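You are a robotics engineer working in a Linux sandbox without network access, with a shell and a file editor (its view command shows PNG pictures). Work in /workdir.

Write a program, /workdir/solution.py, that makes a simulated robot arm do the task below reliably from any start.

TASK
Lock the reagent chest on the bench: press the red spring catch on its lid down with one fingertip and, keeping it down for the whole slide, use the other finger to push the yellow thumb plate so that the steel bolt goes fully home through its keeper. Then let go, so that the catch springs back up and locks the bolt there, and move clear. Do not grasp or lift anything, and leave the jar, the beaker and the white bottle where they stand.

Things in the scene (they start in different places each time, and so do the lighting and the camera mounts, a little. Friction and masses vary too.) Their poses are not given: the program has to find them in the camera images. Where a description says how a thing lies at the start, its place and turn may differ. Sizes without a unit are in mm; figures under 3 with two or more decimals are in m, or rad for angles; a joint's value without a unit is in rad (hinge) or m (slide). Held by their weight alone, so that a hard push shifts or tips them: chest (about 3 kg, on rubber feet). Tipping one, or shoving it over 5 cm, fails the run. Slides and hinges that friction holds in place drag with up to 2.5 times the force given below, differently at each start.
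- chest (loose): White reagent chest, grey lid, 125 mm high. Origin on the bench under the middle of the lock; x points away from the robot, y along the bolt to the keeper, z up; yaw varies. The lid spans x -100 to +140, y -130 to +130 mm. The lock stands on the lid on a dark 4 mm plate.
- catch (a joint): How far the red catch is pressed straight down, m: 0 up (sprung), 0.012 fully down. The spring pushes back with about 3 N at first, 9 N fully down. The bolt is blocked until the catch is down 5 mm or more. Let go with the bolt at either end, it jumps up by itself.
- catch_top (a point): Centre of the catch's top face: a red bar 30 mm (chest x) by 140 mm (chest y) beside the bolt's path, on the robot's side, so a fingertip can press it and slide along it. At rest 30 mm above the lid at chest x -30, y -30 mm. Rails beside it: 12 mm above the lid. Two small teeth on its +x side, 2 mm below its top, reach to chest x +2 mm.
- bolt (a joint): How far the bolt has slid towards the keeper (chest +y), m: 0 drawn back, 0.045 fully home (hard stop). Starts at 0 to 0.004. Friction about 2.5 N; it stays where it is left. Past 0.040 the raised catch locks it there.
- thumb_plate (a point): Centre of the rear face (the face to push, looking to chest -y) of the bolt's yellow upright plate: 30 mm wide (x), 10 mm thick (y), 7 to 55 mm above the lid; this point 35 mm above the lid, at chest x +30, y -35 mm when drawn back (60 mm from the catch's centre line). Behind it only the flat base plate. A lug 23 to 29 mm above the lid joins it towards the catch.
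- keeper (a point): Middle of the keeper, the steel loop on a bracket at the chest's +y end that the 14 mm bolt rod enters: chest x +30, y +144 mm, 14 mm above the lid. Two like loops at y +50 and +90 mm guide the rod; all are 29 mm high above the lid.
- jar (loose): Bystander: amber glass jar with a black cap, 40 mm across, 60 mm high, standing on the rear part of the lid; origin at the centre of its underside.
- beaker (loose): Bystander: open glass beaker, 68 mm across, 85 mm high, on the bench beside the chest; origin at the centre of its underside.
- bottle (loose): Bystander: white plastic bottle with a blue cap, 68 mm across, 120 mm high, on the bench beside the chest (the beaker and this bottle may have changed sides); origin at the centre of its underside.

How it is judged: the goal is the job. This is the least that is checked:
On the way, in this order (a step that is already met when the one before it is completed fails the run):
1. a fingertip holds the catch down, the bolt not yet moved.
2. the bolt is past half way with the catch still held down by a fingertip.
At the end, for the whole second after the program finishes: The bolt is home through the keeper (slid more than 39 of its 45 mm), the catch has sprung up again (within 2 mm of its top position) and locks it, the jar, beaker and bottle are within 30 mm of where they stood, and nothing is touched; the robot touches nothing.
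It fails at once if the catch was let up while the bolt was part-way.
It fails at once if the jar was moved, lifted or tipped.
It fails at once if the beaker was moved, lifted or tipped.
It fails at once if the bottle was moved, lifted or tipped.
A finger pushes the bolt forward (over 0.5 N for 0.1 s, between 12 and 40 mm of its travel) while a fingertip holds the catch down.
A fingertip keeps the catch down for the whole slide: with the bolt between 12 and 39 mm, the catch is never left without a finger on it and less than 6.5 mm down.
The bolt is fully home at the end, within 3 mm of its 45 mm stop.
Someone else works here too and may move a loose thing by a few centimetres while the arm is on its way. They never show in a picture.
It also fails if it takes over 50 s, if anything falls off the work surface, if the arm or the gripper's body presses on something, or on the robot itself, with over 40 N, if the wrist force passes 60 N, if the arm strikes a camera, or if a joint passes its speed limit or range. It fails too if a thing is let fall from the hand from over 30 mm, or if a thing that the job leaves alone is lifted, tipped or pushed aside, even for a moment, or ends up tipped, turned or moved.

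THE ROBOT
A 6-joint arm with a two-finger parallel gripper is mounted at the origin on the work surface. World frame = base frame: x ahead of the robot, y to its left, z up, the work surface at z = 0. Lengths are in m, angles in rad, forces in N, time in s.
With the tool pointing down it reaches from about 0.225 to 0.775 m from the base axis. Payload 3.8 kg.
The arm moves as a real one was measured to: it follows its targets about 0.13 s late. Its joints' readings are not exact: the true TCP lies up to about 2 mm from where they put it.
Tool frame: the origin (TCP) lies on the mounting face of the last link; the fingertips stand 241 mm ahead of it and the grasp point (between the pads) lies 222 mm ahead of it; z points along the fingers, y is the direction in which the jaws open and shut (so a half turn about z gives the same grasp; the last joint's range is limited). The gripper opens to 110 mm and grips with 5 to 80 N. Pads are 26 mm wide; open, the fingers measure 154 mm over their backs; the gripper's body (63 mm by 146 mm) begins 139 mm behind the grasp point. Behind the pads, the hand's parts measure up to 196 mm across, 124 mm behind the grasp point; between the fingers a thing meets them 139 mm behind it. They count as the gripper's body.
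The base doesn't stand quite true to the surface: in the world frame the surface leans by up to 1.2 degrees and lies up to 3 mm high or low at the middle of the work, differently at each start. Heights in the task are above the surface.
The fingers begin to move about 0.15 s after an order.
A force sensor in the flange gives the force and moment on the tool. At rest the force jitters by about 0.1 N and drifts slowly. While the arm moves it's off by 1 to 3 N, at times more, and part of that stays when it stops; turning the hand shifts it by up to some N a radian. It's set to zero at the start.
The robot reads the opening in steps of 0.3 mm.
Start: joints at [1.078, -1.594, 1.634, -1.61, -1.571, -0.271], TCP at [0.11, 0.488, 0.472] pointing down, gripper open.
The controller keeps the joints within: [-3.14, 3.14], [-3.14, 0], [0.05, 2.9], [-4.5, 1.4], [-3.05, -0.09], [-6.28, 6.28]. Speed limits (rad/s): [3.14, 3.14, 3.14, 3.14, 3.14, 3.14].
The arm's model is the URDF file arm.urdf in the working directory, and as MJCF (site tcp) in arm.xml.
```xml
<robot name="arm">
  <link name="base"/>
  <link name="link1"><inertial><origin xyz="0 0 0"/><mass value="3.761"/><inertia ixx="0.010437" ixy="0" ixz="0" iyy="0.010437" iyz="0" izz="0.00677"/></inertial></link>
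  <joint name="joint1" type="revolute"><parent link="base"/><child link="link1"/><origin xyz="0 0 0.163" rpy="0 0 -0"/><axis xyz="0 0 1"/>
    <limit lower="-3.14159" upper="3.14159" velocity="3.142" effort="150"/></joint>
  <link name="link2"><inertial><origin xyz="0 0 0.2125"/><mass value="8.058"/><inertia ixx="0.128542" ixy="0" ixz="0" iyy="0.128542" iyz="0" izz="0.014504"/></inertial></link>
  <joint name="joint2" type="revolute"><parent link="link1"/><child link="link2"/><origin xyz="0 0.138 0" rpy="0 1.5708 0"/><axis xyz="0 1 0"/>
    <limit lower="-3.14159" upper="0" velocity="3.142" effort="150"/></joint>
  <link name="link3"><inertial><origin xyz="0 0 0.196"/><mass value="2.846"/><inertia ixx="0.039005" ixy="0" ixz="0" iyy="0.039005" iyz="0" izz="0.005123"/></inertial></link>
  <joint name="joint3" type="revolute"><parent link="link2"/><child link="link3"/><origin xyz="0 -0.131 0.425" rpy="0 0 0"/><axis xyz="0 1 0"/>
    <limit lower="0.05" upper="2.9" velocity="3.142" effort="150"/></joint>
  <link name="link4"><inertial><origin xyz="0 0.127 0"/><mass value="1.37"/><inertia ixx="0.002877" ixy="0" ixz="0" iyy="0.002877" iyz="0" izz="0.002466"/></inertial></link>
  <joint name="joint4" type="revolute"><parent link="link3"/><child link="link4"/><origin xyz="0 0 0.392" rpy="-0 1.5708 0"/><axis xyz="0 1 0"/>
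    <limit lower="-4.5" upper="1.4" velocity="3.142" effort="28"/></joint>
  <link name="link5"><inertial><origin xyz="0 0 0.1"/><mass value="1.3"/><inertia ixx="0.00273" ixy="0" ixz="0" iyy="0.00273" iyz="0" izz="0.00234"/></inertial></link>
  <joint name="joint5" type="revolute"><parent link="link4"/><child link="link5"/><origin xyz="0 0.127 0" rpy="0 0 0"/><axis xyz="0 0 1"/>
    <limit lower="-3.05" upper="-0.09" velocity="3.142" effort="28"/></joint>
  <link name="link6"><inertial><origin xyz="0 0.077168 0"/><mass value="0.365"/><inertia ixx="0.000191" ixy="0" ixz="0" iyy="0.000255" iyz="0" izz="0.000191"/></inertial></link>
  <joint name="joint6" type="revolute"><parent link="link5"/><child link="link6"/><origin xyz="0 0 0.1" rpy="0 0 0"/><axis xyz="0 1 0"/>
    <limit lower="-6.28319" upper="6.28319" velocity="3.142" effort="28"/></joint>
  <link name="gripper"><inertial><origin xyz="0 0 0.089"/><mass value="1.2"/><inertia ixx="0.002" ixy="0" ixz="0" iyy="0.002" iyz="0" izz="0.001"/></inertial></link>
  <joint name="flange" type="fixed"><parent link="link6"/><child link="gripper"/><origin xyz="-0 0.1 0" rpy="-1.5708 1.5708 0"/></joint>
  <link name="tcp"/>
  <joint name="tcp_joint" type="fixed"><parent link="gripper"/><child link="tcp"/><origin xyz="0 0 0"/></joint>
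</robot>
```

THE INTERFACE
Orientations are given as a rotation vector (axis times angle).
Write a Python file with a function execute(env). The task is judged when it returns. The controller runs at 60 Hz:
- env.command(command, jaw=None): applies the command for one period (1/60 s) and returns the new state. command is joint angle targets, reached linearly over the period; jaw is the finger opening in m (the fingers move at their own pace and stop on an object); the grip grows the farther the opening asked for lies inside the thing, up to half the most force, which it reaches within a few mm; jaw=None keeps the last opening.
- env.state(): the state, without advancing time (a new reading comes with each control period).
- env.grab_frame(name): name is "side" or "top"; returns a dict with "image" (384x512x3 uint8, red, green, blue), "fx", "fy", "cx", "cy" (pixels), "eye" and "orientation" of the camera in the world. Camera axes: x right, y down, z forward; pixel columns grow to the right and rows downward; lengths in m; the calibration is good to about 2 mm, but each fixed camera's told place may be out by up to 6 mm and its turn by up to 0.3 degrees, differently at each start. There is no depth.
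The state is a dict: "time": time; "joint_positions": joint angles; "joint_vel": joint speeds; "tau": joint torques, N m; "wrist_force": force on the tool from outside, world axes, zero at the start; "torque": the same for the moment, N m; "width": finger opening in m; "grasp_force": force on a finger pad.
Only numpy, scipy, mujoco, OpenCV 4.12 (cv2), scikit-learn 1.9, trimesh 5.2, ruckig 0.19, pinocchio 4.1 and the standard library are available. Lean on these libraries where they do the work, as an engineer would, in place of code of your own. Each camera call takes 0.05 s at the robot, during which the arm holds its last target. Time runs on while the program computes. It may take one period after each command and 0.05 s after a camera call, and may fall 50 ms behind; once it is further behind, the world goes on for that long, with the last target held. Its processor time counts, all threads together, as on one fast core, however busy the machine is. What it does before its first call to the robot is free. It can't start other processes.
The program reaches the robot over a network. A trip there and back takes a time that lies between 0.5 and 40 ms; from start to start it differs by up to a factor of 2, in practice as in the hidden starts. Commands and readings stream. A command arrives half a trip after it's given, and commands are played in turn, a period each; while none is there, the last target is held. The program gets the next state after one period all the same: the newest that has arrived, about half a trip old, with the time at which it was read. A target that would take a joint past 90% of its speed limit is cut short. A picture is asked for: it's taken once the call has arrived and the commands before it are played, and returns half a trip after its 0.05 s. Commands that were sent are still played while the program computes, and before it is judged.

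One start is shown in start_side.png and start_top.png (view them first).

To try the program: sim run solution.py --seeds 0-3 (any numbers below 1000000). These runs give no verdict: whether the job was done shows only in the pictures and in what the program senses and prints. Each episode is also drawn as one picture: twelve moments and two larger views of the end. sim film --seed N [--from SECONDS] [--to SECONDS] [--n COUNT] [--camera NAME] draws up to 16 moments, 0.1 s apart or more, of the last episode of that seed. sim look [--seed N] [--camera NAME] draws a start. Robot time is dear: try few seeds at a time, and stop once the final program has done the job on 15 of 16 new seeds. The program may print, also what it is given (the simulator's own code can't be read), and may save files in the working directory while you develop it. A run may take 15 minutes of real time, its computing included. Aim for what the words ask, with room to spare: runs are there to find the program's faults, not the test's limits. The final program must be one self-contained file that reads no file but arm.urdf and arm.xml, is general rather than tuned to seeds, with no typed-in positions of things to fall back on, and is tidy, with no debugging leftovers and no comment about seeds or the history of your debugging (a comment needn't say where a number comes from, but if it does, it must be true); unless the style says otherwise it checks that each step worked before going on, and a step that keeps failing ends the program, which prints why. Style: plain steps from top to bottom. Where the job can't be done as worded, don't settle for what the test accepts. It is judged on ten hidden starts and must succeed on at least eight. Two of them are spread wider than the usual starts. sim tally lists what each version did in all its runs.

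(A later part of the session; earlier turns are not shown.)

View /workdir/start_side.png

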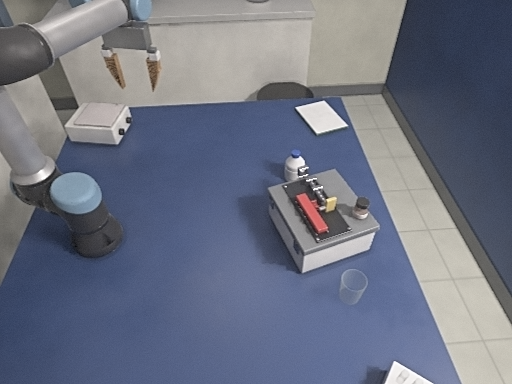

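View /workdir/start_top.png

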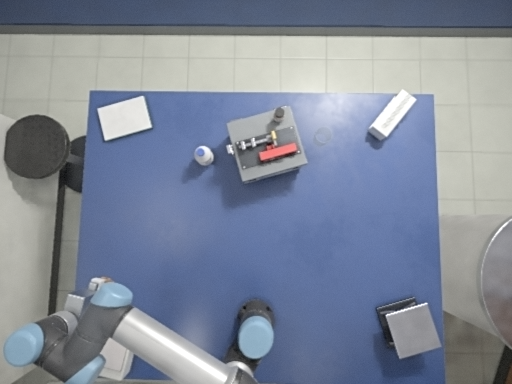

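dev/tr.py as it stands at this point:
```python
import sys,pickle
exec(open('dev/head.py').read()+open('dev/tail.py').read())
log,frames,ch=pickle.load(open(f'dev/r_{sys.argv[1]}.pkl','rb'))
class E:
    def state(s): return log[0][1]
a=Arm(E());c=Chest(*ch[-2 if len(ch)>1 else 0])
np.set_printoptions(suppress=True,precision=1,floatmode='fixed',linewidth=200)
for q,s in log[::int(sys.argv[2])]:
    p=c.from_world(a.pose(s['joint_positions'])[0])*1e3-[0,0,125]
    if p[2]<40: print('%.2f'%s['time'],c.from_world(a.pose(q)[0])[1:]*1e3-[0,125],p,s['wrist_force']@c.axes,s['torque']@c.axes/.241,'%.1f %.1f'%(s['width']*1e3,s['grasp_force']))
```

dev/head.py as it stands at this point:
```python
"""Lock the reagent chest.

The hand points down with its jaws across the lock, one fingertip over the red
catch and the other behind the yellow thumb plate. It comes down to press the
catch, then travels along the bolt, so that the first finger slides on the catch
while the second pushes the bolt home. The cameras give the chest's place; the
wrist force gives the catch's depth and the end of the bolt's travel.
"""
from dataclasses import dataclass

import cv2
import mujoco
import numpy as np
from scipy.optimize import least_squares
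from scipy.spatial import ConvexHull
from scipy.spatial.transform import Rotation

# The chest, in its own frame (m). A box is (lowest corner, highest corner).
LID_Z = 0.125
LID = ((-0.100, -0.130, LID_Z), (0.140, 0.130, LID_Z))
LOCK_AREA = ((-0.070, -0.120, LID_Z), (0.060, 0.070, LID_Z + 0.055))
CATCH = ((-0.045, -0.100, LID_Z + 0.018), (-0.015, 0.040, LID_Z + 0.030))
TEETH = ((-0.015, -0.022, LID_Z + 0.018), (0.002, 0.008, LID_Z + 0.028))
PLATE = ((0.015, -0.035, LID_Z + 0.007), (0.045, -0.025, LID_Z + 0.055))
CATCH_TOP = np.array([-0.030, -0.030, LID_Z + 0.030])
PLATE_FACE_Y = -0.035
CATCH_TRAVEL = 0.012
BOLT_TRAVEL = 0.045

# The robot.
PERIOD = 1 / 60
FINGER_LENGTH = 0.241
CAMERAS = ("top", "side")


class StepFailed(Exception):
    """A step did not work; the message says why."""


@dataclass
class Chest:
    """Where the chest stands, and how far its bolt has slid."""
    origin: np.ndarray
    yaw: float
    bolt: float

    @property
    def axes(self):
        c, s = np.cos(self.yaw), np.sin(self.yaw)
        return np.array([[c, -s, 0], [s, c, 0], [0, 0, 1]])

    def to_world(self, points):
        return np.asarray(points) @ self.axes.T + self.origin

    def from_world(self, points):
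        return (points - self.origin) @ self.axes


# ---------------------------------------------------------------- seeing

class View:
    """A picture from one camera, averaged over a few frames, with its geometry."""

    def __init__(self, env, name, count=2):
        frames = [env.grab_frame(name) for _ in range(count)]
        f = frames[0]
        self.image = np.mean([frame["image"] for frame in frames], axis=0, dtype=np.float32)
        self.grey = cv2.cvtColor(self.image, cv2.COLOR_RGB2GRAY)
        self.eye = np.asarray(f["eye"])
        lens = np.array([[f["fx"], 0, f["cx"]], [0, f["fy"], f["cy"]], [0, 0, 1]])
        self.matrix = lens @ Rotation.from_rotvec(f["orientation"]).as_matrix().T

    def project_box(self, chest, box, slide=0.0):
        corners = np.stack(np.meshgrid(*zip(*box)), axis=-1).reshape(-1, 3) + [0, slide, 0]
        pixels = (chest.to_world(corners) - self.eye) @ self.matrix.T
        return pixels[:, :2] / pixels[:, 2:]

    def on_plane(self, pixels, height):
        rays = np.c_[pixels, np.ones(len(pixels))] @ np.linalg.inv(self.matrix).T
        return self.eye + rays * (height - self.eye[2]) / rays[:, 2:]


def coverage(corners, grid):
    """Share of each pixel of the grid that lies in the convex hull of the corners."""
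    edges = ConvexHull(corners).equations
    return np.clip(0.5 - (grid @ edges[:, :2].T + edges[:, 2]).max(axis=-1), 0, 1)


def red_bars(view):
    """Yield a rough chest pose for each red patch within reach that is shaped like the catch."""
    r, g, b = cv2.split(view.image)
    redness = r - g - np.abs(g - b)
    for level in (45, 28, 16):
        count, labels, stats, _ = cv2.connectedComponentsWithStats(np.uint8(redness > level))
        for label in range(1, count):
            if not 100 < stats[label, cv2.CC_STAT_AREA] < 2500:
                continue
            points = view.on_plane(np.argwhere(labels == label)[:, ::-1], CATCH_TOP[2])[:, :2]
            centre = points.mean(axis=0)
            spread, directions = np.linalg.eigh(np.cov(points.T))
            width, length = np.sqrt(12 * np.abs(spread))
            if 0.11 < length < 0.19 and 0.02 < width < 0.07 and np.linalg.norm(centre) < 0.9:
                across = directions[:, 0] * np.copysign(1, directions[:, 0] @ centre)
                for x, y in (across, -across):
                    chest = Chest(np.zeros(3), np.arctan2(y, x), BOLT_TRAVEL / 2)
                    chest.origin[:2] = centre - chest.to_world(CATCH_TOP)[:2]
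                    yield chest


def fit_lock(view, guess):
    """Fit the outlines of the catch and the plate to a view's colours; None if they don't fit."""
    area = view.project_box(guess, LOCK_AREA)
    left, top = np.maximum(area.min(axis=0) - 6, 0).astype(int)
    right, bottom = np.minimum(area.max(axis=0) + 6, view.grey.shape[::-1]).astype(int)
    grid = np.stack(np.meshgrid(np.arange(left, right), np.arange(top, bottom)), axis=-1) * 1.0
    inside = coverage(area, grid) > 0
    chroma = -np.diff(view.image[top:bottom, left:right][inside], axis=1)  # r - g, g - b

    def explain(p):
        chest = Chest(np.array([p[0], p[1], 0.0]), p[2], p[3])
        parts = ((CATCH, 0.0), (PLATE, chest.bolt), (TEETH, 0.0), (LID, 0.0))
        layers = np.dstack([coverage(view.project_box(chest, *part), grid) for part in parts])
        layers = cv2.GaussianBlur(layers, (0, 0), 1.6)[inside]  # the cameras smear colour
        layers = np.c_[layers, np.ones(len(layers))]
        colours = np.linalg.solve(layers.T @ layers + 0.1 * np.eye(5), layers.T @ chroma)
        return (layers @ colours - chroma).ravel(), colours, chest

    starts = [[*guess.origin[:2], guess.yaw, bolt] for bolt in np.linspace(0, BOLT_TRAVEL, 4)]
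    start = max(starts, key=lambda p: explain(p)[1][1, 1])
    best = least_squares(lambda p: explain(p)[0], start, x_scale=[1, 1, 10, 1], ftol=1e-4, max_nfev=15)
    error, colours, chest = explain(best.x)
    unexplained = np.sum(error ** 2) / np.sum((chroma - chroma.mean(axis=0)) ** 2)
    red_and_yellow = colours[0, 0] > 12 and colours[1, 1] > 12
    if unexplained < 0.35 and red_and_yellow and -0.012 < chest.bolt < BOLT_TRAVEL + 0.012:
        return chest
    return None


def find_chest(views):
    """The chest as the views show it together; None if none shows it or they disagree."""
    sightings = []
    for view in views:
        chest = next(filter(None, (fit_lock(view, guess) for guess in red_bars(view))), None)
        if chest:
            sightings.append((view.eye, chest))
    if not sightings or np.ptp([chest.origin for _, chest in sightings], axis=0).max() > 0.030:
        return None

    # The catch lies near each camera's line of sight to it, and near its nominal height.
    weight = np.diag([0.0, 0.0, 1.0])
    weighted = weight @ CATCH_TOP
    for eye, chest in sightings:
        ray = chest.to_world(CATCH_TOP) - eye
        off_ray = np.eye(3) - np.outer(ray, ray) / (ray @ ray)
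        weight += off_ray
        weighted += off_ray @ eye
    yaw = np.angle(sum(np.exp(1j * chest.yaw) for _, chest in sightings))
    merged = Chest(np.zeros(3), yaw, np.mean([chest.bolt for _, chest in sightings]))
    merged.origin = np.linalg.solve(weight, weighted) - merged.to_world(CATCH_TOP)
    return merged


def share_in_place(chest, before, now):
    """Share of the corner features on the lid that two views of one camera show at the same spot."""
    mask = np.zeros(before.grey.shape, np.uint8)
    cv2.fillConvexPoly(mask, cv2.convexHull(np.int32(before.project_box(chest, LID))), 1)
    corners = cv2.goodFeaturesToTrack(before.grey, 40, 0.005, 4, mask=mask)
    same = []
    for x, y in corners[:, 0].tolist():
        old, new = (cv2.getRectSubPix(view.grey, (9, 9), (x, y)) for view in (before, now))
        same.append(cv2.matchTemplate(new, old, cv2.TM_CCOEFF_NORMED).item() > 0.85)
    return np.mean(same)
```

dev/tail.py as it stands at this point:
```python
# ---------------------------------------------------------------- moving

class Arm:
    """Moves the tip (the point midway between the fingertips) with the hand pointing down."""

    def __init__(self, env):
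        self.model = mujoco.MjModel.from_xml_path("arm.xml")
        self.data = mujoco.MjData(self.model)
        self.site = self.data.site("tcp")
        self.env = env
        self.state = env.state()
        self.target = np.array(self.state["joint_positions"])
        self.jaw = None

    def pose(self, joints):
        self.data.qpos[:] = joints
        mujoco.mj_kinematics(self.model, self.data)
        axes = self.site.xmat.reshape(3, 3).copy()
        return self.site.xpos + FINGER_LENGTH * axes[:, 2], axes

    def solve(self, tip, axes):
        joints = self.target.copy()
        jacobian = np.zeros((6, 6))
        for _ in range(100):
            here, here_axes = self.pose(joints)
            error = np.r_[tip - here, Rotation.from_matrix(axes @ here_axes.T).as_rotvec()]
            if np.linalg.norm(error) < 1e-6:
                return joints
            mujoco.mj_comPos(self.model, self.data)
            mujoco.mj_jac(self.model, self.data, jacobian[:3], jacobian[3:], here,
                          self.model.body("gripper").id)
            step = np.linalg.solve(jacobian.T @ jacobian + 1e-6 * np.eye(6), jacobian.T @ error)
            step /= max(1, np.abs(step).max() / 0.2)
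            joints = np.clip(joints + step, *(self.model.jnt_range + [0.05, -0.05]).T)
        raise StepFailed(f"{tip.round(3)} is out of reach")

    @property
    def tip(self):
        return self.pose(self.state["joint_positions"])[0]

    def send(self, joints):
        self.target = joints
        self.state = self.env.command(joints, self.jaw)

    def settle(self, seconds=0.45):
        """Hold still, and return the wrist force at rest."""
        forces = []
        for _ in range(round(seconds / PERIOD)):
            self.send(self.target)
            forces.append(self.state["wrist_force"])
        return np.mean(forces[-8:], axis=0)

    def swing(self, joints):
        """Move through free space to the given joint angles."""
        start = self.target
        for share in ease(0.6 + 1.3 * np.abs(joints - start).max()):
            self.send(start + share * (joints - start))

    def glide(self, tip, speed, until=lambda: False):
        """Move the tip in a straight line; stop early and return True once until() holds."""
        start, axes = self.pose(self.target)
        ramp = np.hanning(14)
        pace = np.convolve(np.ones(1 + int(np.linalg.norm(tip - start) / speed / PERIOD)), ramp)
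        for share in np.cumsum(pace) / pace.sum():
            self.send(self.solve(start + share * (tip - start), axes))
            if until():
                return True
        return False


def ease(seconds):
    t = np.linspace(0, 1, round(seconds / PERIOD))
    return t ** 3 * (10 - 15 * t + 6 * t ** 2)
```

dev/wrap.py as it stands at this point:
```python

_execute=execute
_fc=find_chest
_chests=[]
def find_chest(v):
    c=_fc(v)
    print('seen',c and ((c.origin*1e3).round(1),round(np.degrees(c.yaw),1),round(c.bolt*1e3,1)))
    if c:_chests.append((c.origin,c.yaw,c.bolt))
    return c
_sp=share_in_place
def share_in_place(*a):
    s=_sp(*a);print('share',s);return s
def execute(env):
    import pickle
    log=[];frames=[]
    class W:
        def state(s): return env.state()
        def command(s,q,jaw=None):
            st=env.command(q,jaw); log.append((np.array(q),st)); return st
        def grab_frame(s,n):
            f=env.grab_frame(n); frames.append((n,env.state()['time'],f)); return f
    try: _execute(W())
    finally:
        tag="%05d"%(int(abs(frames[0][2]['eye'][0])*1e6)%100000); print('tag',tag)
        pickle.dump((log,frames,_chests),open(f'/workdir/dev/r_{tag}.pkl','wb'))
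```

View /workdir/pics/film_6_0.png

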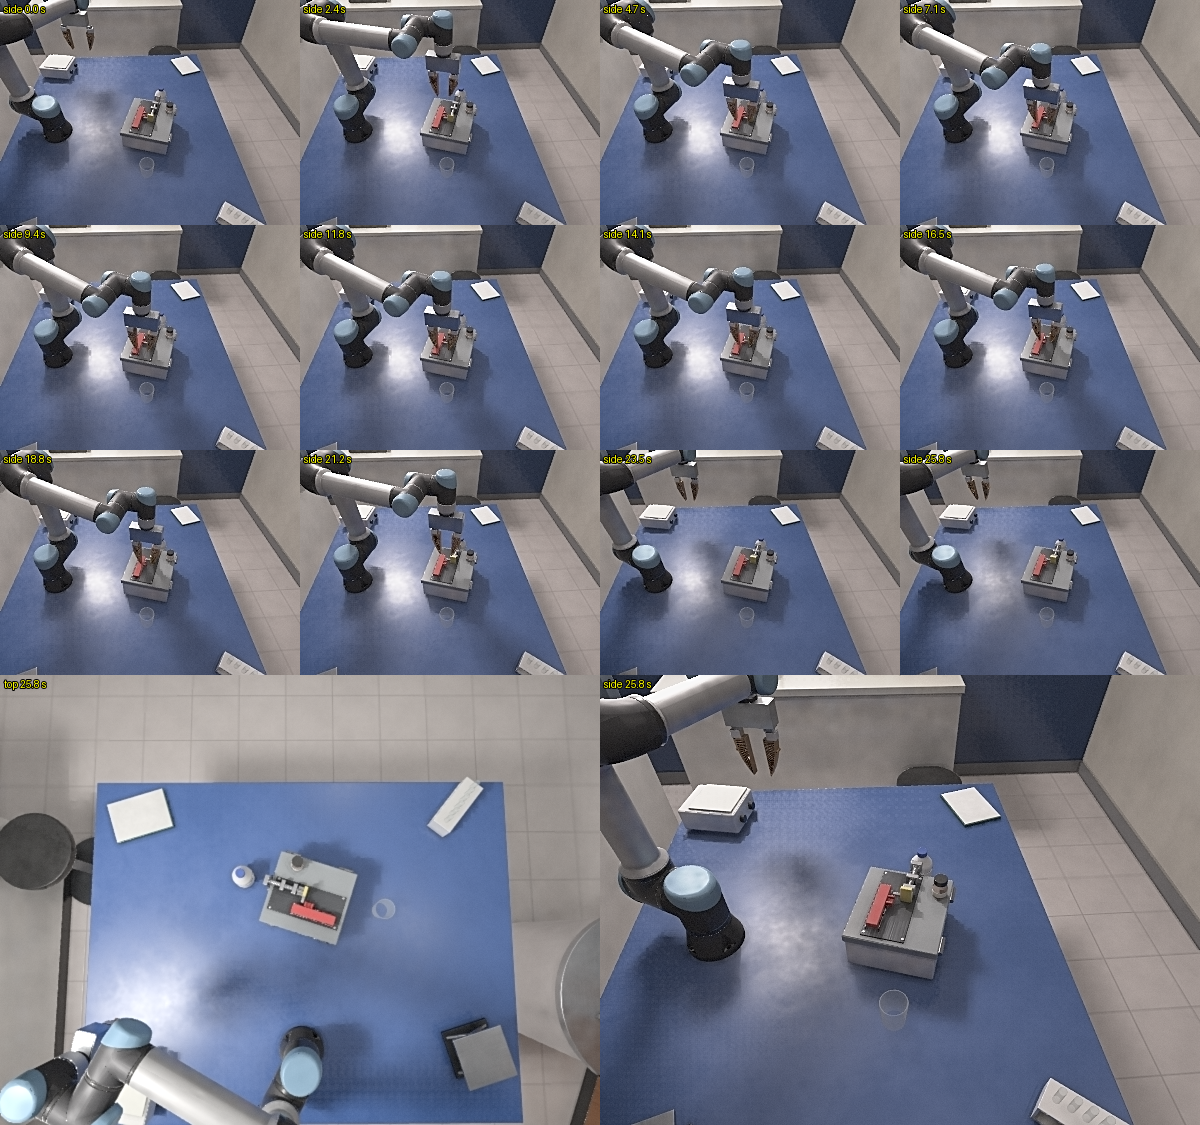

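```bash
cd /workdir; python3 - <<'E'
h=open('dev/head.py').read()
h=h.replace("wrist force gives the catch's depth and the end of the bolt's travel.","force on the fingers gives the catch's top, the plate and the bolt's stop.")
h=h.replace("from dataclasses","from collections import deque\nfrom dataclasses")
h=h.replace("CATCH_TRAVEL = 0.012\n","")
h=h.replace('''CAMERAS = ("top", "side")
''','''FINGER_HALF_WIDTH = 0.013
CAMERAS = ("top", "side")

# The plan. Places are those of the tip in the chest's frame (m); forces are in N.
JAW_OPENING = 0.054           # puts the fingertips on the centre lines of catch and plate
PRESS_Y = -0.070              # on the catch, well behind the plate
TRAVEL_Z = LID_Z + 0.120
HOVER_Z = LID_Z + 0.075       # just above everything on the lid
NEAR_Z = LID_Z + 0.043        # just above the catch
PRESS_DEPTH = 0.010           # the arm gives by about 1 mm of this
TOUCH_FORCE = 1.2
STOP_FORCE = 2.0              # on top of the bolt's drag; much more would shove the chest
JAM_FORCE = 8.5               # more than a free bolt can drag
ATTEMPTS = 4
LAST_START_TIME = 27.0        # s; a later attempt would not end in time
''')
open('dev/head.py','w').write(h)
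t=open('dev/tail.py').read()
t=t.replace("        self.jaw = None\n","        self.loads = deque([0.0], maxlen=20)\n")
t=t.replace('''        self.state = self.env.command(joints, self.jaw)
''','''        self.state = self.env.command(joints, JAW_OPENING)
        self.loads.append(2 * self.state["grasp_force"])
''')
t=t.replace('''    def send(''','''    def load(self, readings=3):
        """Force on the two fingers together: the median of the latest readings."""
        return np.median(list(self.loads)[-readings:])

    def send(''')
a=t.index("    def settle");b=t.index("    def swing")
t=t[:a]+'''    def settle(self):
        """Wait for the arm to catch up with its target."""
        for _ in range(round(0.3 / PERIOD)):
            self.send(self.target)

'''+t[b:]
t=t.replace('''        for share in ease(0.6 + 1.3 * np.abs(joints - start).max()):
''','''        seconds = 0.6 + 1.1 * np.abs(joints - start).max()
        t = np.linspace(0, 1, round(seconds / PERIOD))
        for share in t ** 3 * (10 - 15 * t + 6 * t ** 2):
''')
t=t[:t.index("def ease")]
open('dev/tail.py','w').write(t)
E
cat > dev/steps.py <<'E'
# ---------------------------------------------------------------- the steps

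def look(env):
    """Find the chest, with the arm out of the way. Returns it and the side view."""
    for _ in range(3):
        views = {name: View(env, name) for name in CAMERAS}
        chest = find_chest(views.values())
        if chest:
            return chest, views["side"]
    raise StepFailed("the cameras do not show the lock")


def check_unmoved(env, chest, side_view):
    if share_in_place(chest, side_view, View(env, "side")) < 0.15:
        raise StepFailed("the chest is no longer where it was seen")


def move(arm, chest, speed, y=None, z=None, until=lambda: False):
    """Take the tip along the lock to a new chest y or z; True if until() stopped it."""
    place = chest.from_world(arm.pose(arm.target)[0])
    goal = [place[0], place[1] if y is None else y, place[2] if z is None else z]
    return arm.glide(chest.to_world(goal), speed, until)


def go_over_lock(arm, chest):
    down = np.array([0.0, 0.0, -1.0])
    jaws = chest.axes[:, 0]
    jaws *= np.copysign(1, jaws @ arm.pose(arm.target)[1][:, 1])
    hand = np.c_[np.cross(jaws, down), jaws, down]
    arm.swing(arm.solve(chest.to_world([0, PRESS_Y, TRAVEL_Z]), hand))
    move(arm, chest, 0.120, z=HOVER_Z)
    arm.settle()


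def touch_catch(env, arm, chest, side_view):
    """Come down until a fingertip meets the catch. Returns the height at which it did."""
    check_unmoved(env, chest, side_view)
    at_rest = arm.state["wrist_force"][2]

    def touching():
        return arm.load() > TOUCH_FORCE or arm.state["wrist_force"][2] - at_rest > JAM_FORCE

    if move(arm, chest, 0.025, z=NEAR_Z, until=touching):
        raise StepFailed("the hand met something above the catch")
    check_unmoved(env, chest, side_view)
    if not move(arm, chest, 0.008, z=CATCH_TOP[2] - 0.012, until=touching):
        raise StepFailed("the fingertip missed the catch")
    top = chest.from_world(arm.tip)[2]
    check_unmoved(env, chest, side_view)
    return top


def press_catch(arm, chest, top):
    blocked = move(arm, chest, 0.010, z=top - PRESS_DEPTH, until=lambda: arm.load() > 12)
    if blocked:
        raise StepFailed("the catch does not give")
    arm.settle()
    if arm.load() < 4:
        raise StepFailed("the fingertip slipped off the catch")


def push_bolt_home(arm, chest):
    """Slide along the pressed catch, meet the plate, and push it until the bolt's stop is felt."""
    spring = arm.load()

    def push(y, speed, limit):
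        return move(arm, chest, speed, y=y, until=lambda: arm.load() > limit)

    plate = PLATE_FACE_Y + chest.bolt - FINGER_HALF_WIDTH
    if not push(plate + 0.015, 0.012, spring + TOUCH_FORCE):
        raise StepFailed("the finger missed the thumb plate")
    home = chest.from_world(arm.tip)[1] + BOLT_TRAVEL - chest.bolt

    for _ in range(3):
        if not push(home - 0.005, 0.015, spring + JAM_FORCE):
            break
        _, y, z = chest.from_world(arm.tip)
        move(arm, chest, 0.030, y=y - 0.003, z=z - 0.001)  # ease off, and press a little deeper
        arm.settle()
        spring = arm.load()
    else:
        raise StepFailed("the bolt jams part-way")

    if not push(home + 0.008, 0.004, arm.load(20) + STOP_FORCE):
        raise StepFailed("the bolt's stop was not felt")
    move(arm, chest, 0.030, y=chest.from_world(arm.tip)[1] - 0.003)
    arm.settle()


def release_catch(arm, chest, top):
    """Rise slowly; a catch that is free follows the fingertip back up to where it was met."""
    move(arm, chest, 0.010, z=top + 0.008, until=lambda: arm.load() < TOUCH_FORCE)
    if chest.from_world(arm.tip)[2] < top - 0.002:
        raise StepFailed("the catch did not spring back up")


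def move_clear(arm, chest, rest):
    move(arm, chest, 0.120, z=TRAVEL_Z)
    arm.swing(rest)
    arm.settle()


def check_bolt_home(env):
    chest, _ = look(env)
    if chest.bolt < 0.040:
        raise StepFailed(f"the cameras show the bolt at only {1000 * chest.bolt:.0f} mm")


def execute(env):
    cv2.setNumThreads(1)
    arm = Arm(env)
    rest = arm.target
    for attempt in range(1, ATTEMPTS + 1):
        try:
            chest, side_view = look(env)
            try:
                go_over_lock(arm, chest)
                top = touch_catch(env, arm, chest, side_view)
                press_catch(arm, chest, top)
                push_bolt_home(arm, chest)
                release_catch(arm, chest, top)
            finally:
                move_clear(arm, chest, rest)
            check_bolt_home(env)
            print("The chest is locked.")
            return
        except StepFailed as reason:
            print(f"Attempt {attempt}: {reason}.")
        if env.state()["time"] > LAST_START_TIME:
            break
    print("Giving up: the chest is not known to be locked.")
E
cat >> dev/wrap.py <<'E'
_mv=move
def move(arm,chest,speed,y=None,z=None,until=None):
    if until is None: return _mv(arm,chest,speed,y,z)
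    l0=arm.load(5)
    r=_mv(arm,chest,speed,y,z,until)
    p=(chest.from_world(arm.tip)-[0,0,LID_Z])*1e3
    if r or y is not None: print('  t%.1f %s v%d stop=%d y%.1f z%.1f load %.1f->%.1f'%(arm.state['time'],'y' if y is not None else 'z',speed*1e3,r,p[1],p[2],l0,arm.load()))
    return r
_pb=push_bolt_home
def push_bolt_home(arm,chest):
    arm.loads=deque(arm.loads,maxlen=70)
    _pb(arm,chest); print('  peak %.1f'%max(arm.loads))
_fl=fit_lock
def fit_lock(v,g):
    c=_fl(v,g)
    if c: print('   cam',(c.origin[:2]*1e3).round(1),'%.1f %.1f'%(np.degrees(c.yaw),c.bolt*1e3),end=' ')
    return c
E
sed -i "s/print('seen'.*/print('seen',c and '%s %.1f %.1f'%((c.origin*1e3).round(1),np.degrees(c.yaw),c.bolt*1e3))/; s/print('share',s)/print('share %.2f'%s,end=' ')/" dev/wrap.py
cat dev/head.py dev/tail.py dev/steps.py > solution.py; cat solution.py dev/wrap.py > dev/x.py
cat > dev/path.py <<'E'
exec(open('solution.py').read())
q0=np.array([1.078, -1.594, 1.634, -1.61, -1.571, -0.271])
class E:
    def __init__(s): s.q=[q0]
    def state(s): return dict(joint_positions=s.q[-1],grasp_force=0)
    def command(s,q,j): s.q.append(q); return s.state()
r=[]
for x in (.35,.45,.6,.7):
  for y in (-.3,0,.3):
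    for yaw in (-1.4,-.8,0,.8,1.4):
        e=E();a=Arm(e);c=Chest(np.array([x,y,0]),yaw,0)
        try: go_over_lock(a,c)
        except StepFailed as f: print(x,y,yaw,f);continue
        q=np.array(e.q);z=[a.pose(k)[0][2] for k in q[:-56]]
        r.append((min(z),abs(np.diff(q,axis=0)).max()*60,len(q)/60,*q[-1]))
print(np.min(r,0).round(2),np.max(r,0).round(2))
E
python3 dev/path.py; sim run dev/x.py --seeds 2-5
```

```text
0.7 -0.3 0.8 [ 0.75  -0.349  0.245] is out of reach
0.7 -0.3 1.4 [ 0.769 -0.312  0.245] is out of reach
0.7 0.3 1.4 [0.769 0.288 0.245] is out of reach
[ 0.23  0.92  2.2  -1.16 -2.18  0.62 -1.69 -1.57 -3.34] [ 0.23  1.45  4.9   0.46 -0.8   2.11 -1.39 -1.57  0.51]
seed 2: ran (22.61 s, 0.23 s of it while the program computed)
  peaks (forces smoothed over 0.04 s; joint_speed as a share of its limit): {'wrist_N': 14.15, 'joint_speed': 0.4}
  printed:
       cam [547.7  26.6] -1.2 2.2    cam [544.4  27.6] -0.8 2.9 seen [5.46e+02 2.69e+01 3.00e-01] -1.0 2.6
    share 0.78 share 0.68   t7.3 z v8 stop=1 y-70.0 z29.2 load 0.0->1.5
    share 0.57   t11.0 y v12 stop=1 y-47.3 z19.9 load 6.8->9.2
      t13.6 y v15 stop=0 y-11.6 z20.1 load 7.1->9.9
      t15.4 y v4 stop=1 y-4.8 z20.1 load 9.9->11.9
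      peak 13.9
      t17.5 z v10 stop=1 y-7.7 z30.5 load 7.2->0.8
       cam [547.8  26.1] -1.4 45.7    cam [544.6  27.8] -1.3 45.7 seen [5.461e+02 2.660e+01 5.000e-01] -1.3 45.7
    The chest is locked.
    tag 91623
seed 3: ran (23.36 s, 0.28 s of it while the program computed)
  peaks (forces smoothed over 0.04 s; joint_speed as a share of its limit): {'wrist_N': 13.07, 'joint_speed': 0.41}
  printed:
       cam [ 620.9 -127.4] -7.1 1.3    cam [ 620.2 -125.5] -7.1 4.2 seen [ 6.204e+02 -1.267e+02  5.000e-01] -7.1 2.7
    share 0.75 share 0.65   t7.5 z v8 stop=1 y-70.0 z28.6 load 0.0->1.6
    share 0.57   t11.5 y v12 stop=1 y-43.1 z19.4 load 6.7->8.2
      t14.1 y v15 stop=0 y-7.7 z19.5 load 6.8->9.8
      t16.1 y v4 stop=1 y-0.4 z19.4 load 9.8->11.9
      peak 13.4
      t18.1 z v10 stop=1 y-3.2 z29.5 load 7.0->0.8
       cam [ 620.9 -127.7] -7.2 44.4    cam [ 620.2 -125.8] -7.1 47.3 seen [ 6.204e+02 -1.270e+02  5.000e-01] -7.2 45.8
    The chest is locked.
    tag 83793
seed 4: ran (22.07 s, 0.3 s of it while the program computed)
  peaks (forces smoothed over 0.04 s; joint_speed as a share of its limit): {'wrist_N': 14.46, 'joint_speed': 0.39}
  printed:
       cam [610.8   2.1] -24.5 3.3    cam [610.9   4.1] -24.1 4.7 seen [6.108e+02 2.700e+00 4.000e-01] -24.3 4.0
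    share 0.57 share 0.50   t6.6 z v8 stop=1 y-70.0 z32.9 load 0.0->1.8
    share 0.47   t10.8 y v12 stop=1 y-42.2 z23.6 load 6.8->9.5
      t13.2 y v15 stop=0 y-7.9 z23.3 load 7.3->10.8
      t15.2 y v4 stop=1 y-0.6 z23.3 load 10.8->12.9
      peak 14.9
      t17.1 z v10 stop=1 y-3.4 z32.8 load 6.5->1.2
       cam [610.8   1.9] -24.6 44.7    cam [610.7   3.5] -24.1 45.8 seen [6.107e+02 2.400e+00 3.000e-01] -24.4 45.2
    The chest is locked.
    tag 00781
seed 5: ran (21.62 s, 0.32 s of it while the program computed)
  peaks (forces smoothed over 0.04 s; joint_speed as a share of its limit): {'wrist_N': 19.06, 'joint_speed': 0.36}
  printed:
       cam [537.2 185.3] -23.2 3.2    cam [535.6 195.4] -21.7 1.0 seen [536.1 187.5   2.1] -22.5 2.1
    share 0.82 share 0.75   t6.7 z v8 stop=1 y-70.0 z29.8 load 0.0->1.6
    share 0.65   t10.4 y v12 stop=1 y-47.8 z20.3 load 6.8->8.4
      t13.0 y v15 stop=0 y-11.5 z20.4 load 7.1->12.5
      t14.9 y v4 stop=1 y-4.4 z20.4 load 12.5->14.9
      peak 17.3
      t17.0 z v10 stop=1 y-7.3 z31.2 load 7.2->0.9
       cam [537.2 185.1] -23.3 46.2    cam [535.5 194.9] -21.7 46.1 seen [536.1 187.3   2. ] -22.5 46.2
    The chest is locked.
    tag 95111
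seed 2 drawn, picture: /workdir/pics/film_10_2.png
seed 3 drawn, picture: /workdir/pics/film_10_3.png
seed 4 drawn, picture: /workdir/pics/film_10_4.png
seed 5 drawn, picture: /workdir/pics/film_10_5.png
4 run
```

View /workdir/pics/film_10_4.png

```bash
cd /workdir; sim run solution.py --seeds 100-105
```

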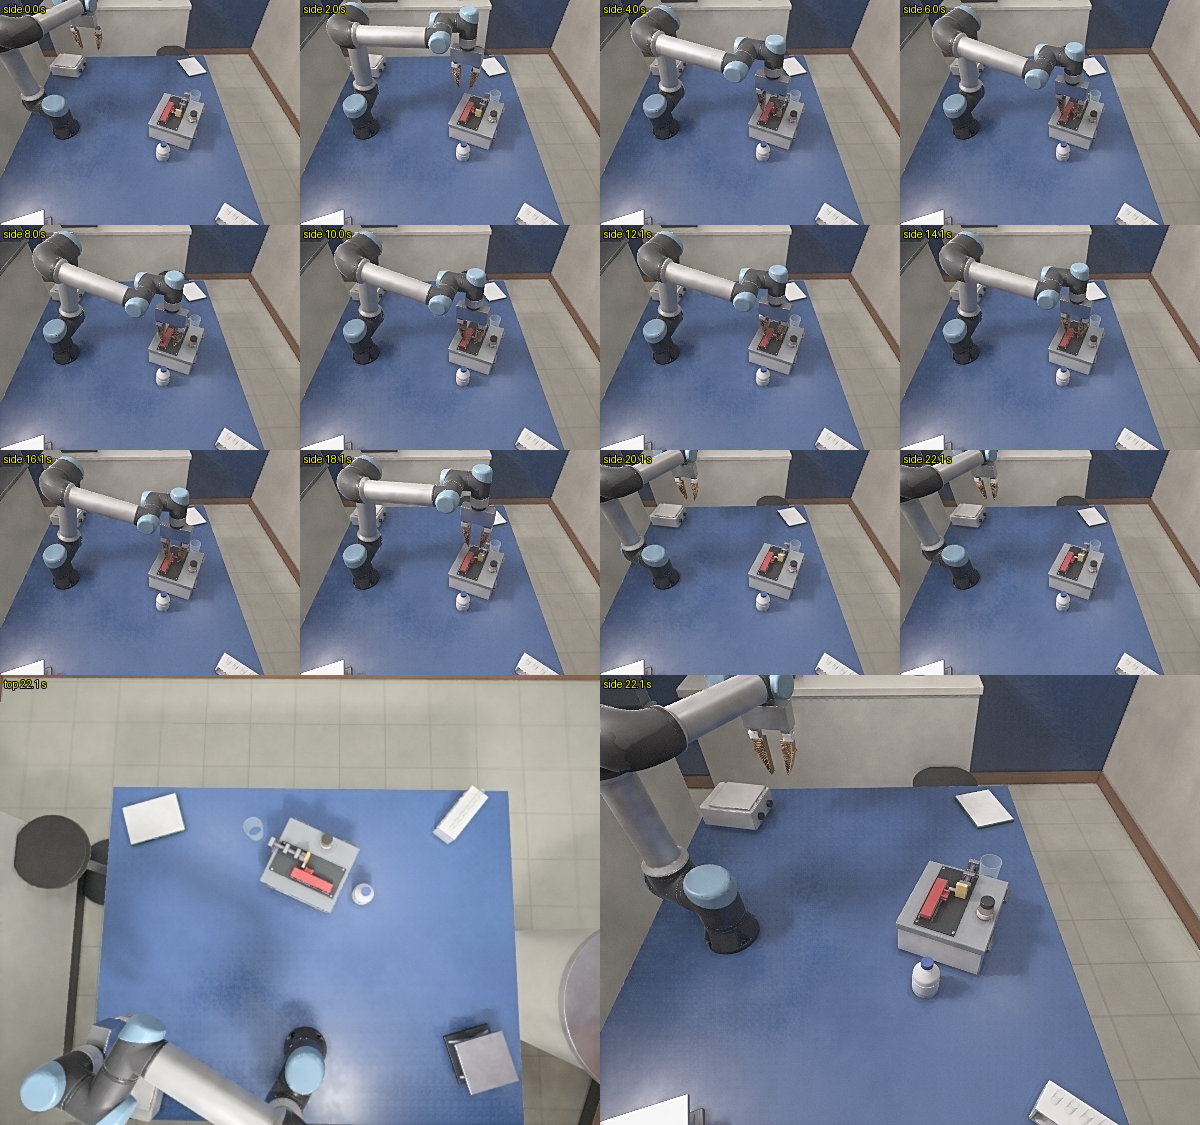

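```text
seed 100: ran (23.13 s, 0.24 s of it while the program computed)
  peaks (forces smoothed over 0.04 s; joint_speed as a share of its limit): {'wrist_N': 15.95, 'joint_speed': 0.39}
  printed:
    The chest is locked.
seed 101: ran (22.62 s, 0.21 s of it while the program computed)
  peaks (forces smoothed over 0.04 s; joint_speed as a share of its limit): {'wrist_N': 13.49, 'joint_speed': 0.41}
  printed:
    The chest is locked.
seed 102: ran (21.7 s, 0.19 s of it while the program computed)
  peaks (forces smoothed over 0.04 s; joint_speed as a share of its limit): {'wrist_N': 17.82, 'joint_speed': 0.39}
  printed:
    The chest is locked.
seed 103: ran (22.69 s, 0.15 s of it while the program computed)
  peaks (forces smoothed over 0.04 s; joint_speed as a share of its limit): {'wrist_N': 12.52, 'joint_speed': 0.42}
  printed:
    The chest is locked.
seed 104: ran (21.93 s, 0.18 s of it while the program computed)
  peaks (forces smoothed over 0.04 s; joint_speed as a share of its limit): {'wrist_N': 16.33, 'joint_speed': 0.38}
  printed:
    The chest is locked.
seed 105: ran (21.8 s, 0.11 s of it while the program computed)
  peaks (forces smoothed over 0.04 s; joint_speed as a share of its limit): {'wrist_N': 15.21, 'joint_speed': 0.4}
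  printed:
    The chest is locked.
seed 100 drawn, picture: /workdir/pics/film_16_100.png
seed 101 drawn, picture: /workdir/pics/film_16_101.png
seed 102 drawn, picture: /workdir/pics/film_16_102.png
seed 103 drawn, picture: /workdir/pics/film_16_103.png
seed 104 drawn, picture: /workdir/pics/film_16_104.png
seed 105 drawn, picture: /workdir/pics/film_16_105.png
6 run
```

```bash
cd /workdir; sim run solution.py --seeds 106-115
```

```text
seed 106: ran (23.48 s, 0.23 s of it while the program computed)
  peaks (forces smoothed over 0.04 s; joint_speed as a share of its limit): {'wrist_N': 15.89, 'joint_speed': 0.41}
  printed:
    The chest is locked.
seed 107: ran (23.47 s, 0.12 s of it while the program computed)
  peaks (forces smoothed over 0.04 s; joint_speed as a share of its limit): {'wrist_N': 13.44, 'joint_speed': 0.4}
  printed:
    The chest is locked.
seed 108: ran (23.25 s, 0.17 s of it while the program computed)
  peaks (forces smoothed over 0.04 s; joint_speed as a share of its limit): {'wrist_N': 14.64, 'joint_speed': 0.41}
  printed:
    The chest is locked.
seed 109: ran (23.07 s, 0.12 s of it while the program computed)
  peaks (forces smoothed over 0.04 s; joint_speed as a share of its limit): {'wrist_N': 12.57, 'joint_speed': 0.4}
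  printed:
    The chest is locked.
seed 110: ran (22.87 s, 0.15 s of it while the program computed)
  peaks (forces smoothed over 0.04 s; joint_speed as a share of its limit): {'wrist_N': 16.69, 'joint_speed': 0.41}
  printed:
    The chest is locked.
seed 111: ran (23.75 s, 0.18 s of it while the program computed)
  peaks (forces smoothed over 0.04 s; joint_speed as a share of its limit): {'wrist_N': 15.04, 'joint_speed': 0.42}
  printed:
    The chest is locked.
seed 112: ran (22.02 s, 0.23 s of it while the program computed)
  peaks (forces smoothed over 0.04 s; joint_speed as a share of its limit): {'wrist_N': 14.43, 'joint_speed': 0.39}
  printed:
    The chest is locked.
seed 113: ran (22.91 s, 0.17 s of it while the program computed)
  peaks (forces smoothed over 0.04 s; joint_speed as a share of its limit): {'wrist_N': 14.62, 'joint_speed': 0.42}
  printed:
    The chest is locked.
seed 114: ran (23.16 s, 0.17 s of it while the program computed)
  peaks (forces smoothed over 0.04 s; joint_speed as a share of its limit): {'wrist_N': 11.66, 'joint_speed': 0.41}
  printed:
    The chest is locked.
seed 115: ran (22.95 s, 0.19 s of it while the program computed)
  peaks (forces smoothed over 0.04 s; joint_speed as a share of its limit): {'wrist_N': 12.08, 'joint_speed': 0.41}
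  printed:
    The chest is locked.
seed 106 drawn, picture: /workdir/pics/film_26_106.png
seed 107 drawn, picture: /workdir/pics/film_26_107.png
seed 108 drawn, picture: /workdir/pics/film_26_108.png
seed 109 drawn, picture: /workdir/pics/film_26_109.png
seed 110 drawn, picture: /workdir/pics/film_26_110.png
seed 111 drawn, picture: /workdir/pics/film_26_111.png
seed 112 drawn, picture: /workdir/pics/film_26_112.png
seed 113 drawn, picture: /workdir/pics/film_26_113.png
seed 114 drawn, picture: /workdir/pics/film_26_114.png
seed 115 drawn, picture: /workdir/pics/film_26_115.png
10 run
```

```bash
cd /workdir; cat > dev/final.py <<'E'
import glob,pickle
exec(open('solution.py').read())
def crop(im,h,at=None):
    b,g,r=cv2.split(im.astype(np.float32)); m=cv2.GaussianBlur(r-g-abs(g-b),(0,0),h/12); m[:im.shape[0]//3]=0
    y,x=at or np.unravel_index(m.argmax(),m.shape)
    return cv2.resize(cv2.getRectSubPix(im,(2*h,2*h),(float(x+h/5),float(y))),(320,320),interpolation=cv2.INTER_CUBIC),(y,x)
T=[]
for s in range(100,116):
    im=cv2.imread(glob.glob(f'pics/film_*_{s}.png')[0])
    e,(y,x)=crop(im[675:,600:],90); st,_=crop(im[:225,:300],45,(y/2,x/2))
    t=np.hstack([st,e]);cv2.putText(t,str(s),(5,20),0,.7,(0,255,255),2);T.append(t)
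T+=[T[0]*0]*2
cv2.imwrite('dev/a.png',np.vstack([np.hstack(T[i:i+3]) for i in range(0,18,3)]))
for tag in ('02630','05800'):
    log,fr,ch=pickle.load(open(f'dev/r_{tag}.pkl','rb'))
    class E:
        q=log[0][1]['joint_positions'];t=0
        def state(s): return dict(joint_positions=s.q,grasp_force=0,wrist_force=np.zeros(3),time=s.t)
        def command(s,q,j): s.q=q;s.t+=PERIOD;return s.state()
        def grab_frame(s,n): return [f for k,_,f in fr if k==n][0 if s.t<1 else -1]
    ATTEMPTS=2; e=E(); execute(e); print('t',round(e.t,1))
E
python3 dev/final.py; sim tally; grep -n -i "seed\|pickle\|debug" solution.py
```

View /workdir/dev/a.png

```text
Attempt 1: the chest is no longer where it was seen.
Attempt 2: the fingertip missed the catch.
Giving up: the chest is not known to be locked.
t 18.2
Attempt 1: the chest is no longer where it was seen.
Attempt 2: the fingertip missed the catch.
Giving up: the chest is not known to be locked.
t 21.1
version 1, dev/grab.py: 4 runs, on seeds 0-3; peak wrist force 0 N, highest fall 0 mm, largest shift of a thing to be left alone 0 mm
version 2, dev/x.py: 2 runs, on seeds 0-1; peak wrist force 18 N, highest fall 0 mm, largest shift of a thing to be left alone 16 mm
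version 3, dev/x.py: 4 runs, on seeds 2-5; peak wrist force 19 N, highest fall 0 mm, largest shift of a thing to be left alone 0 mm
version 4, solution.py as it stands: 16 runs, on seeds 100-115; peak wrist force 18 N, highest fall 0 mm, largest shift of a thing to be left alone 0 mm
```

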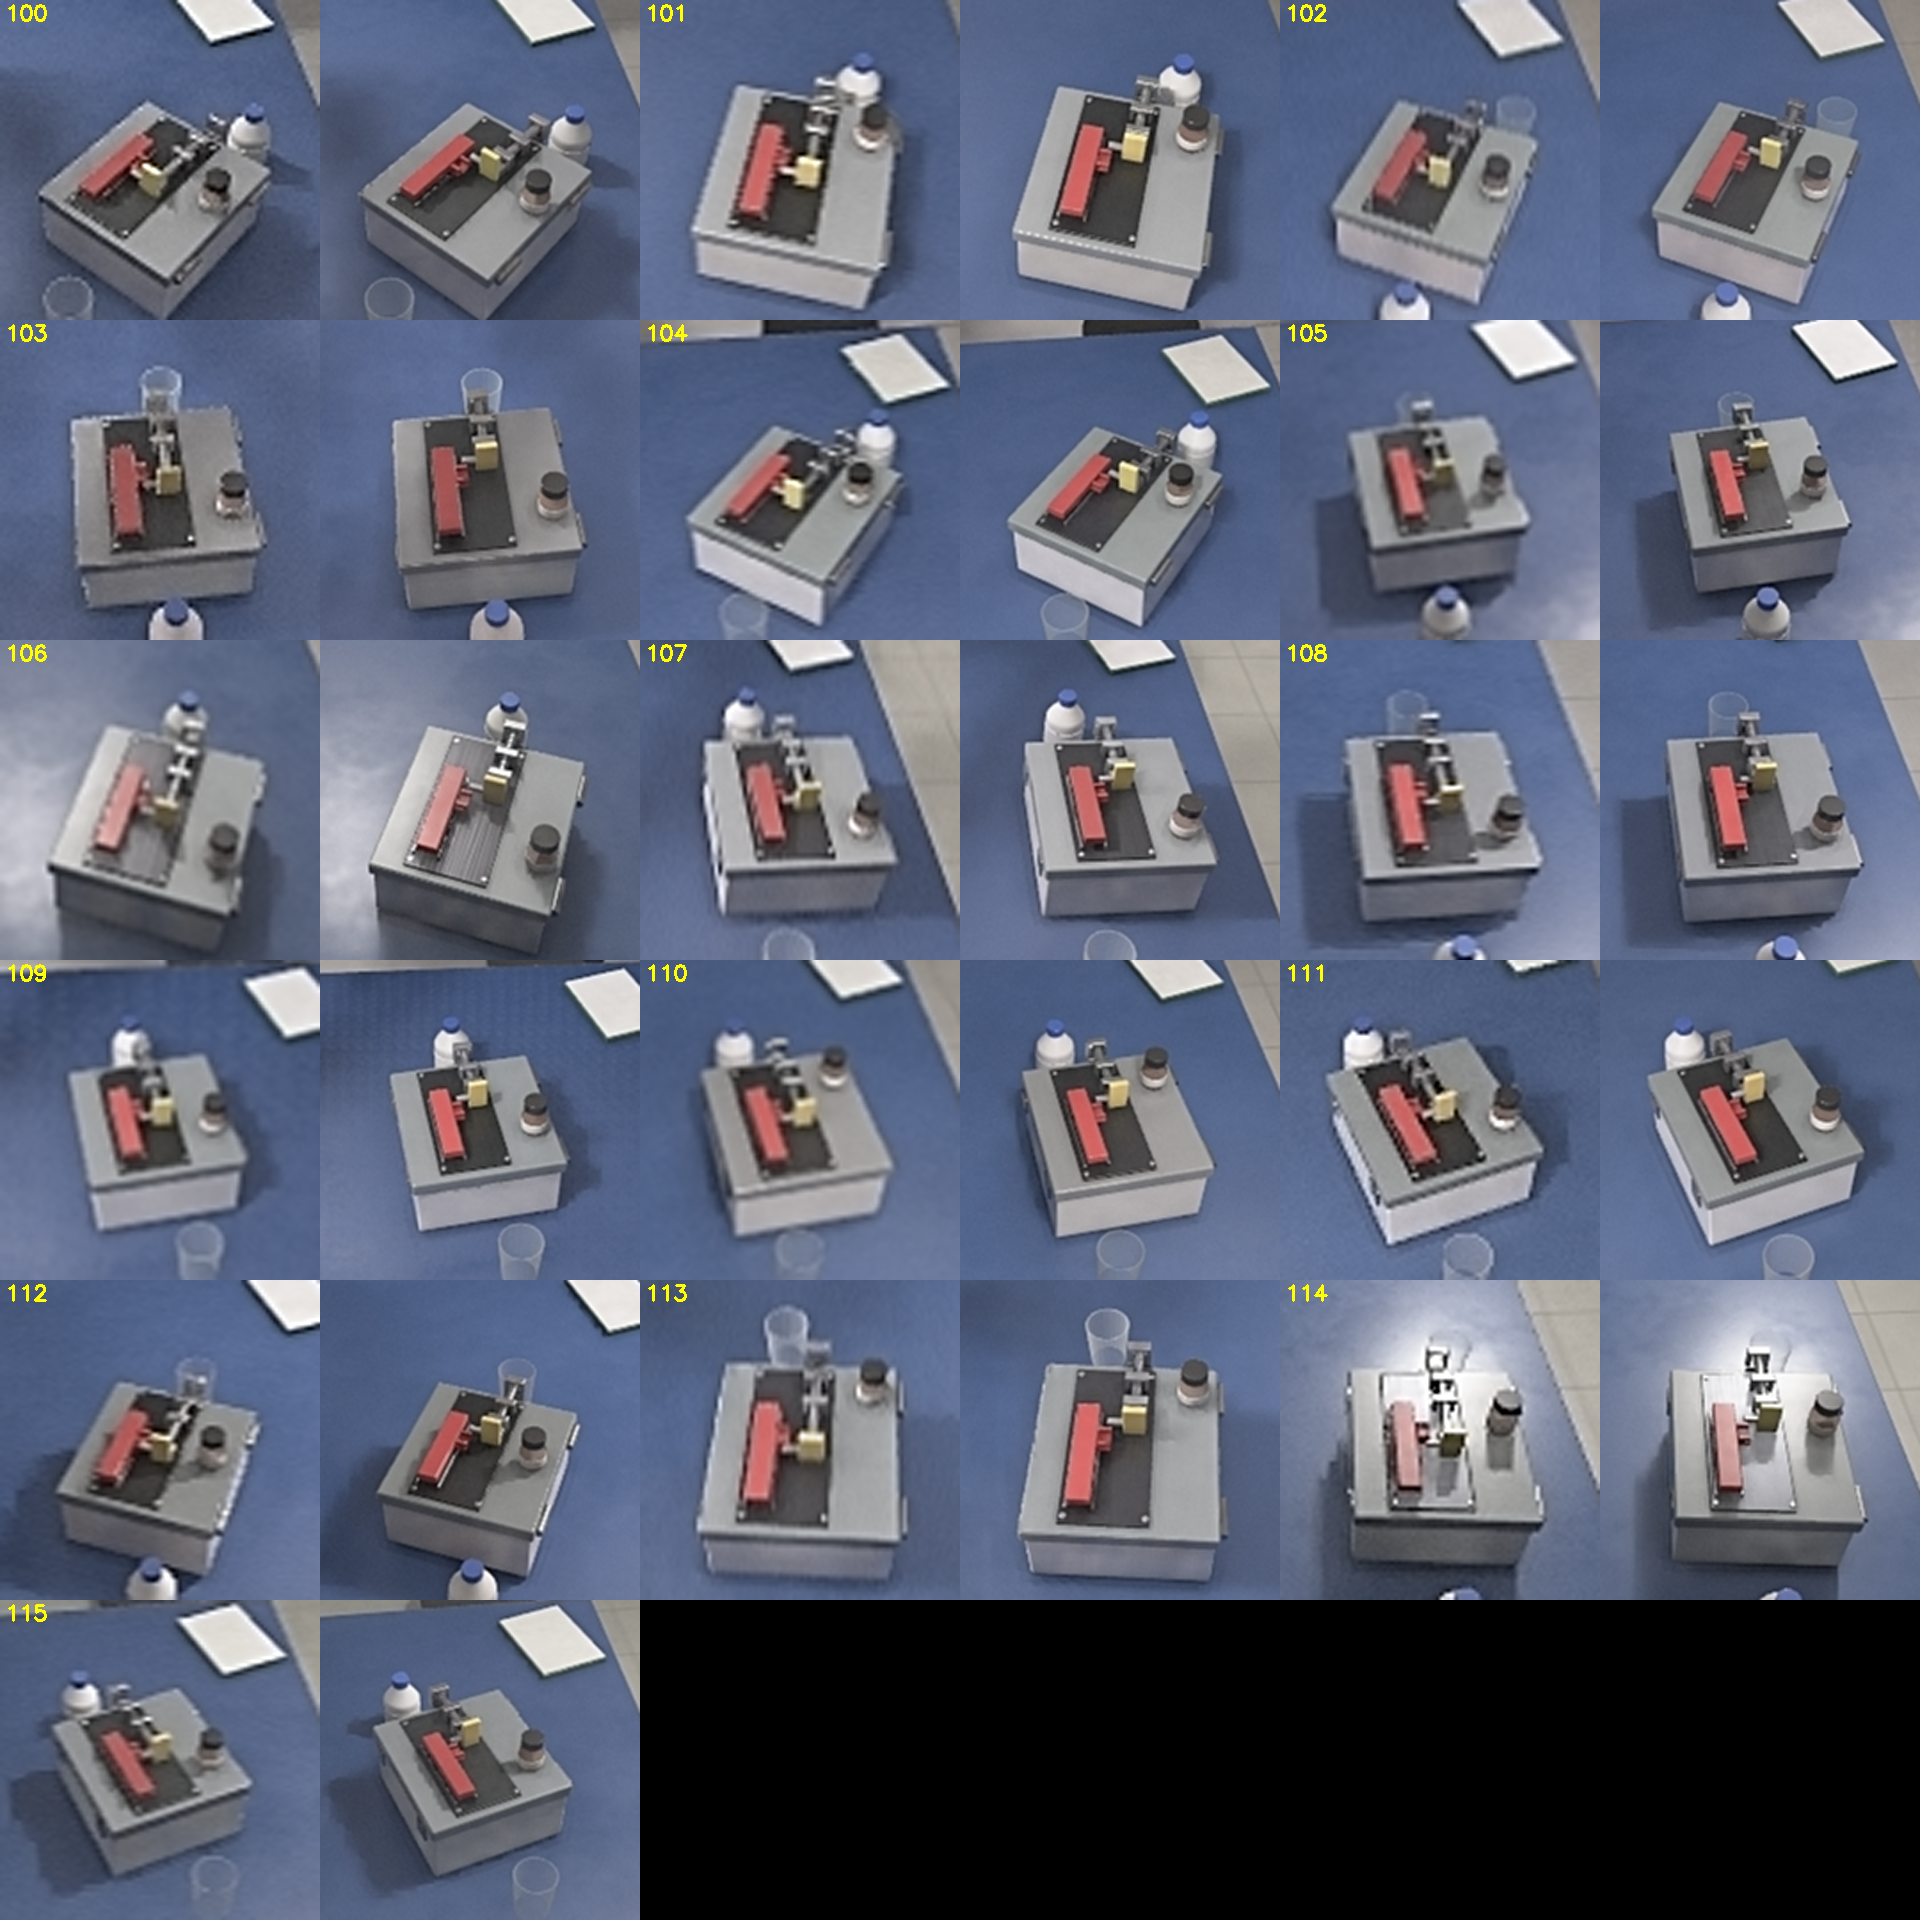

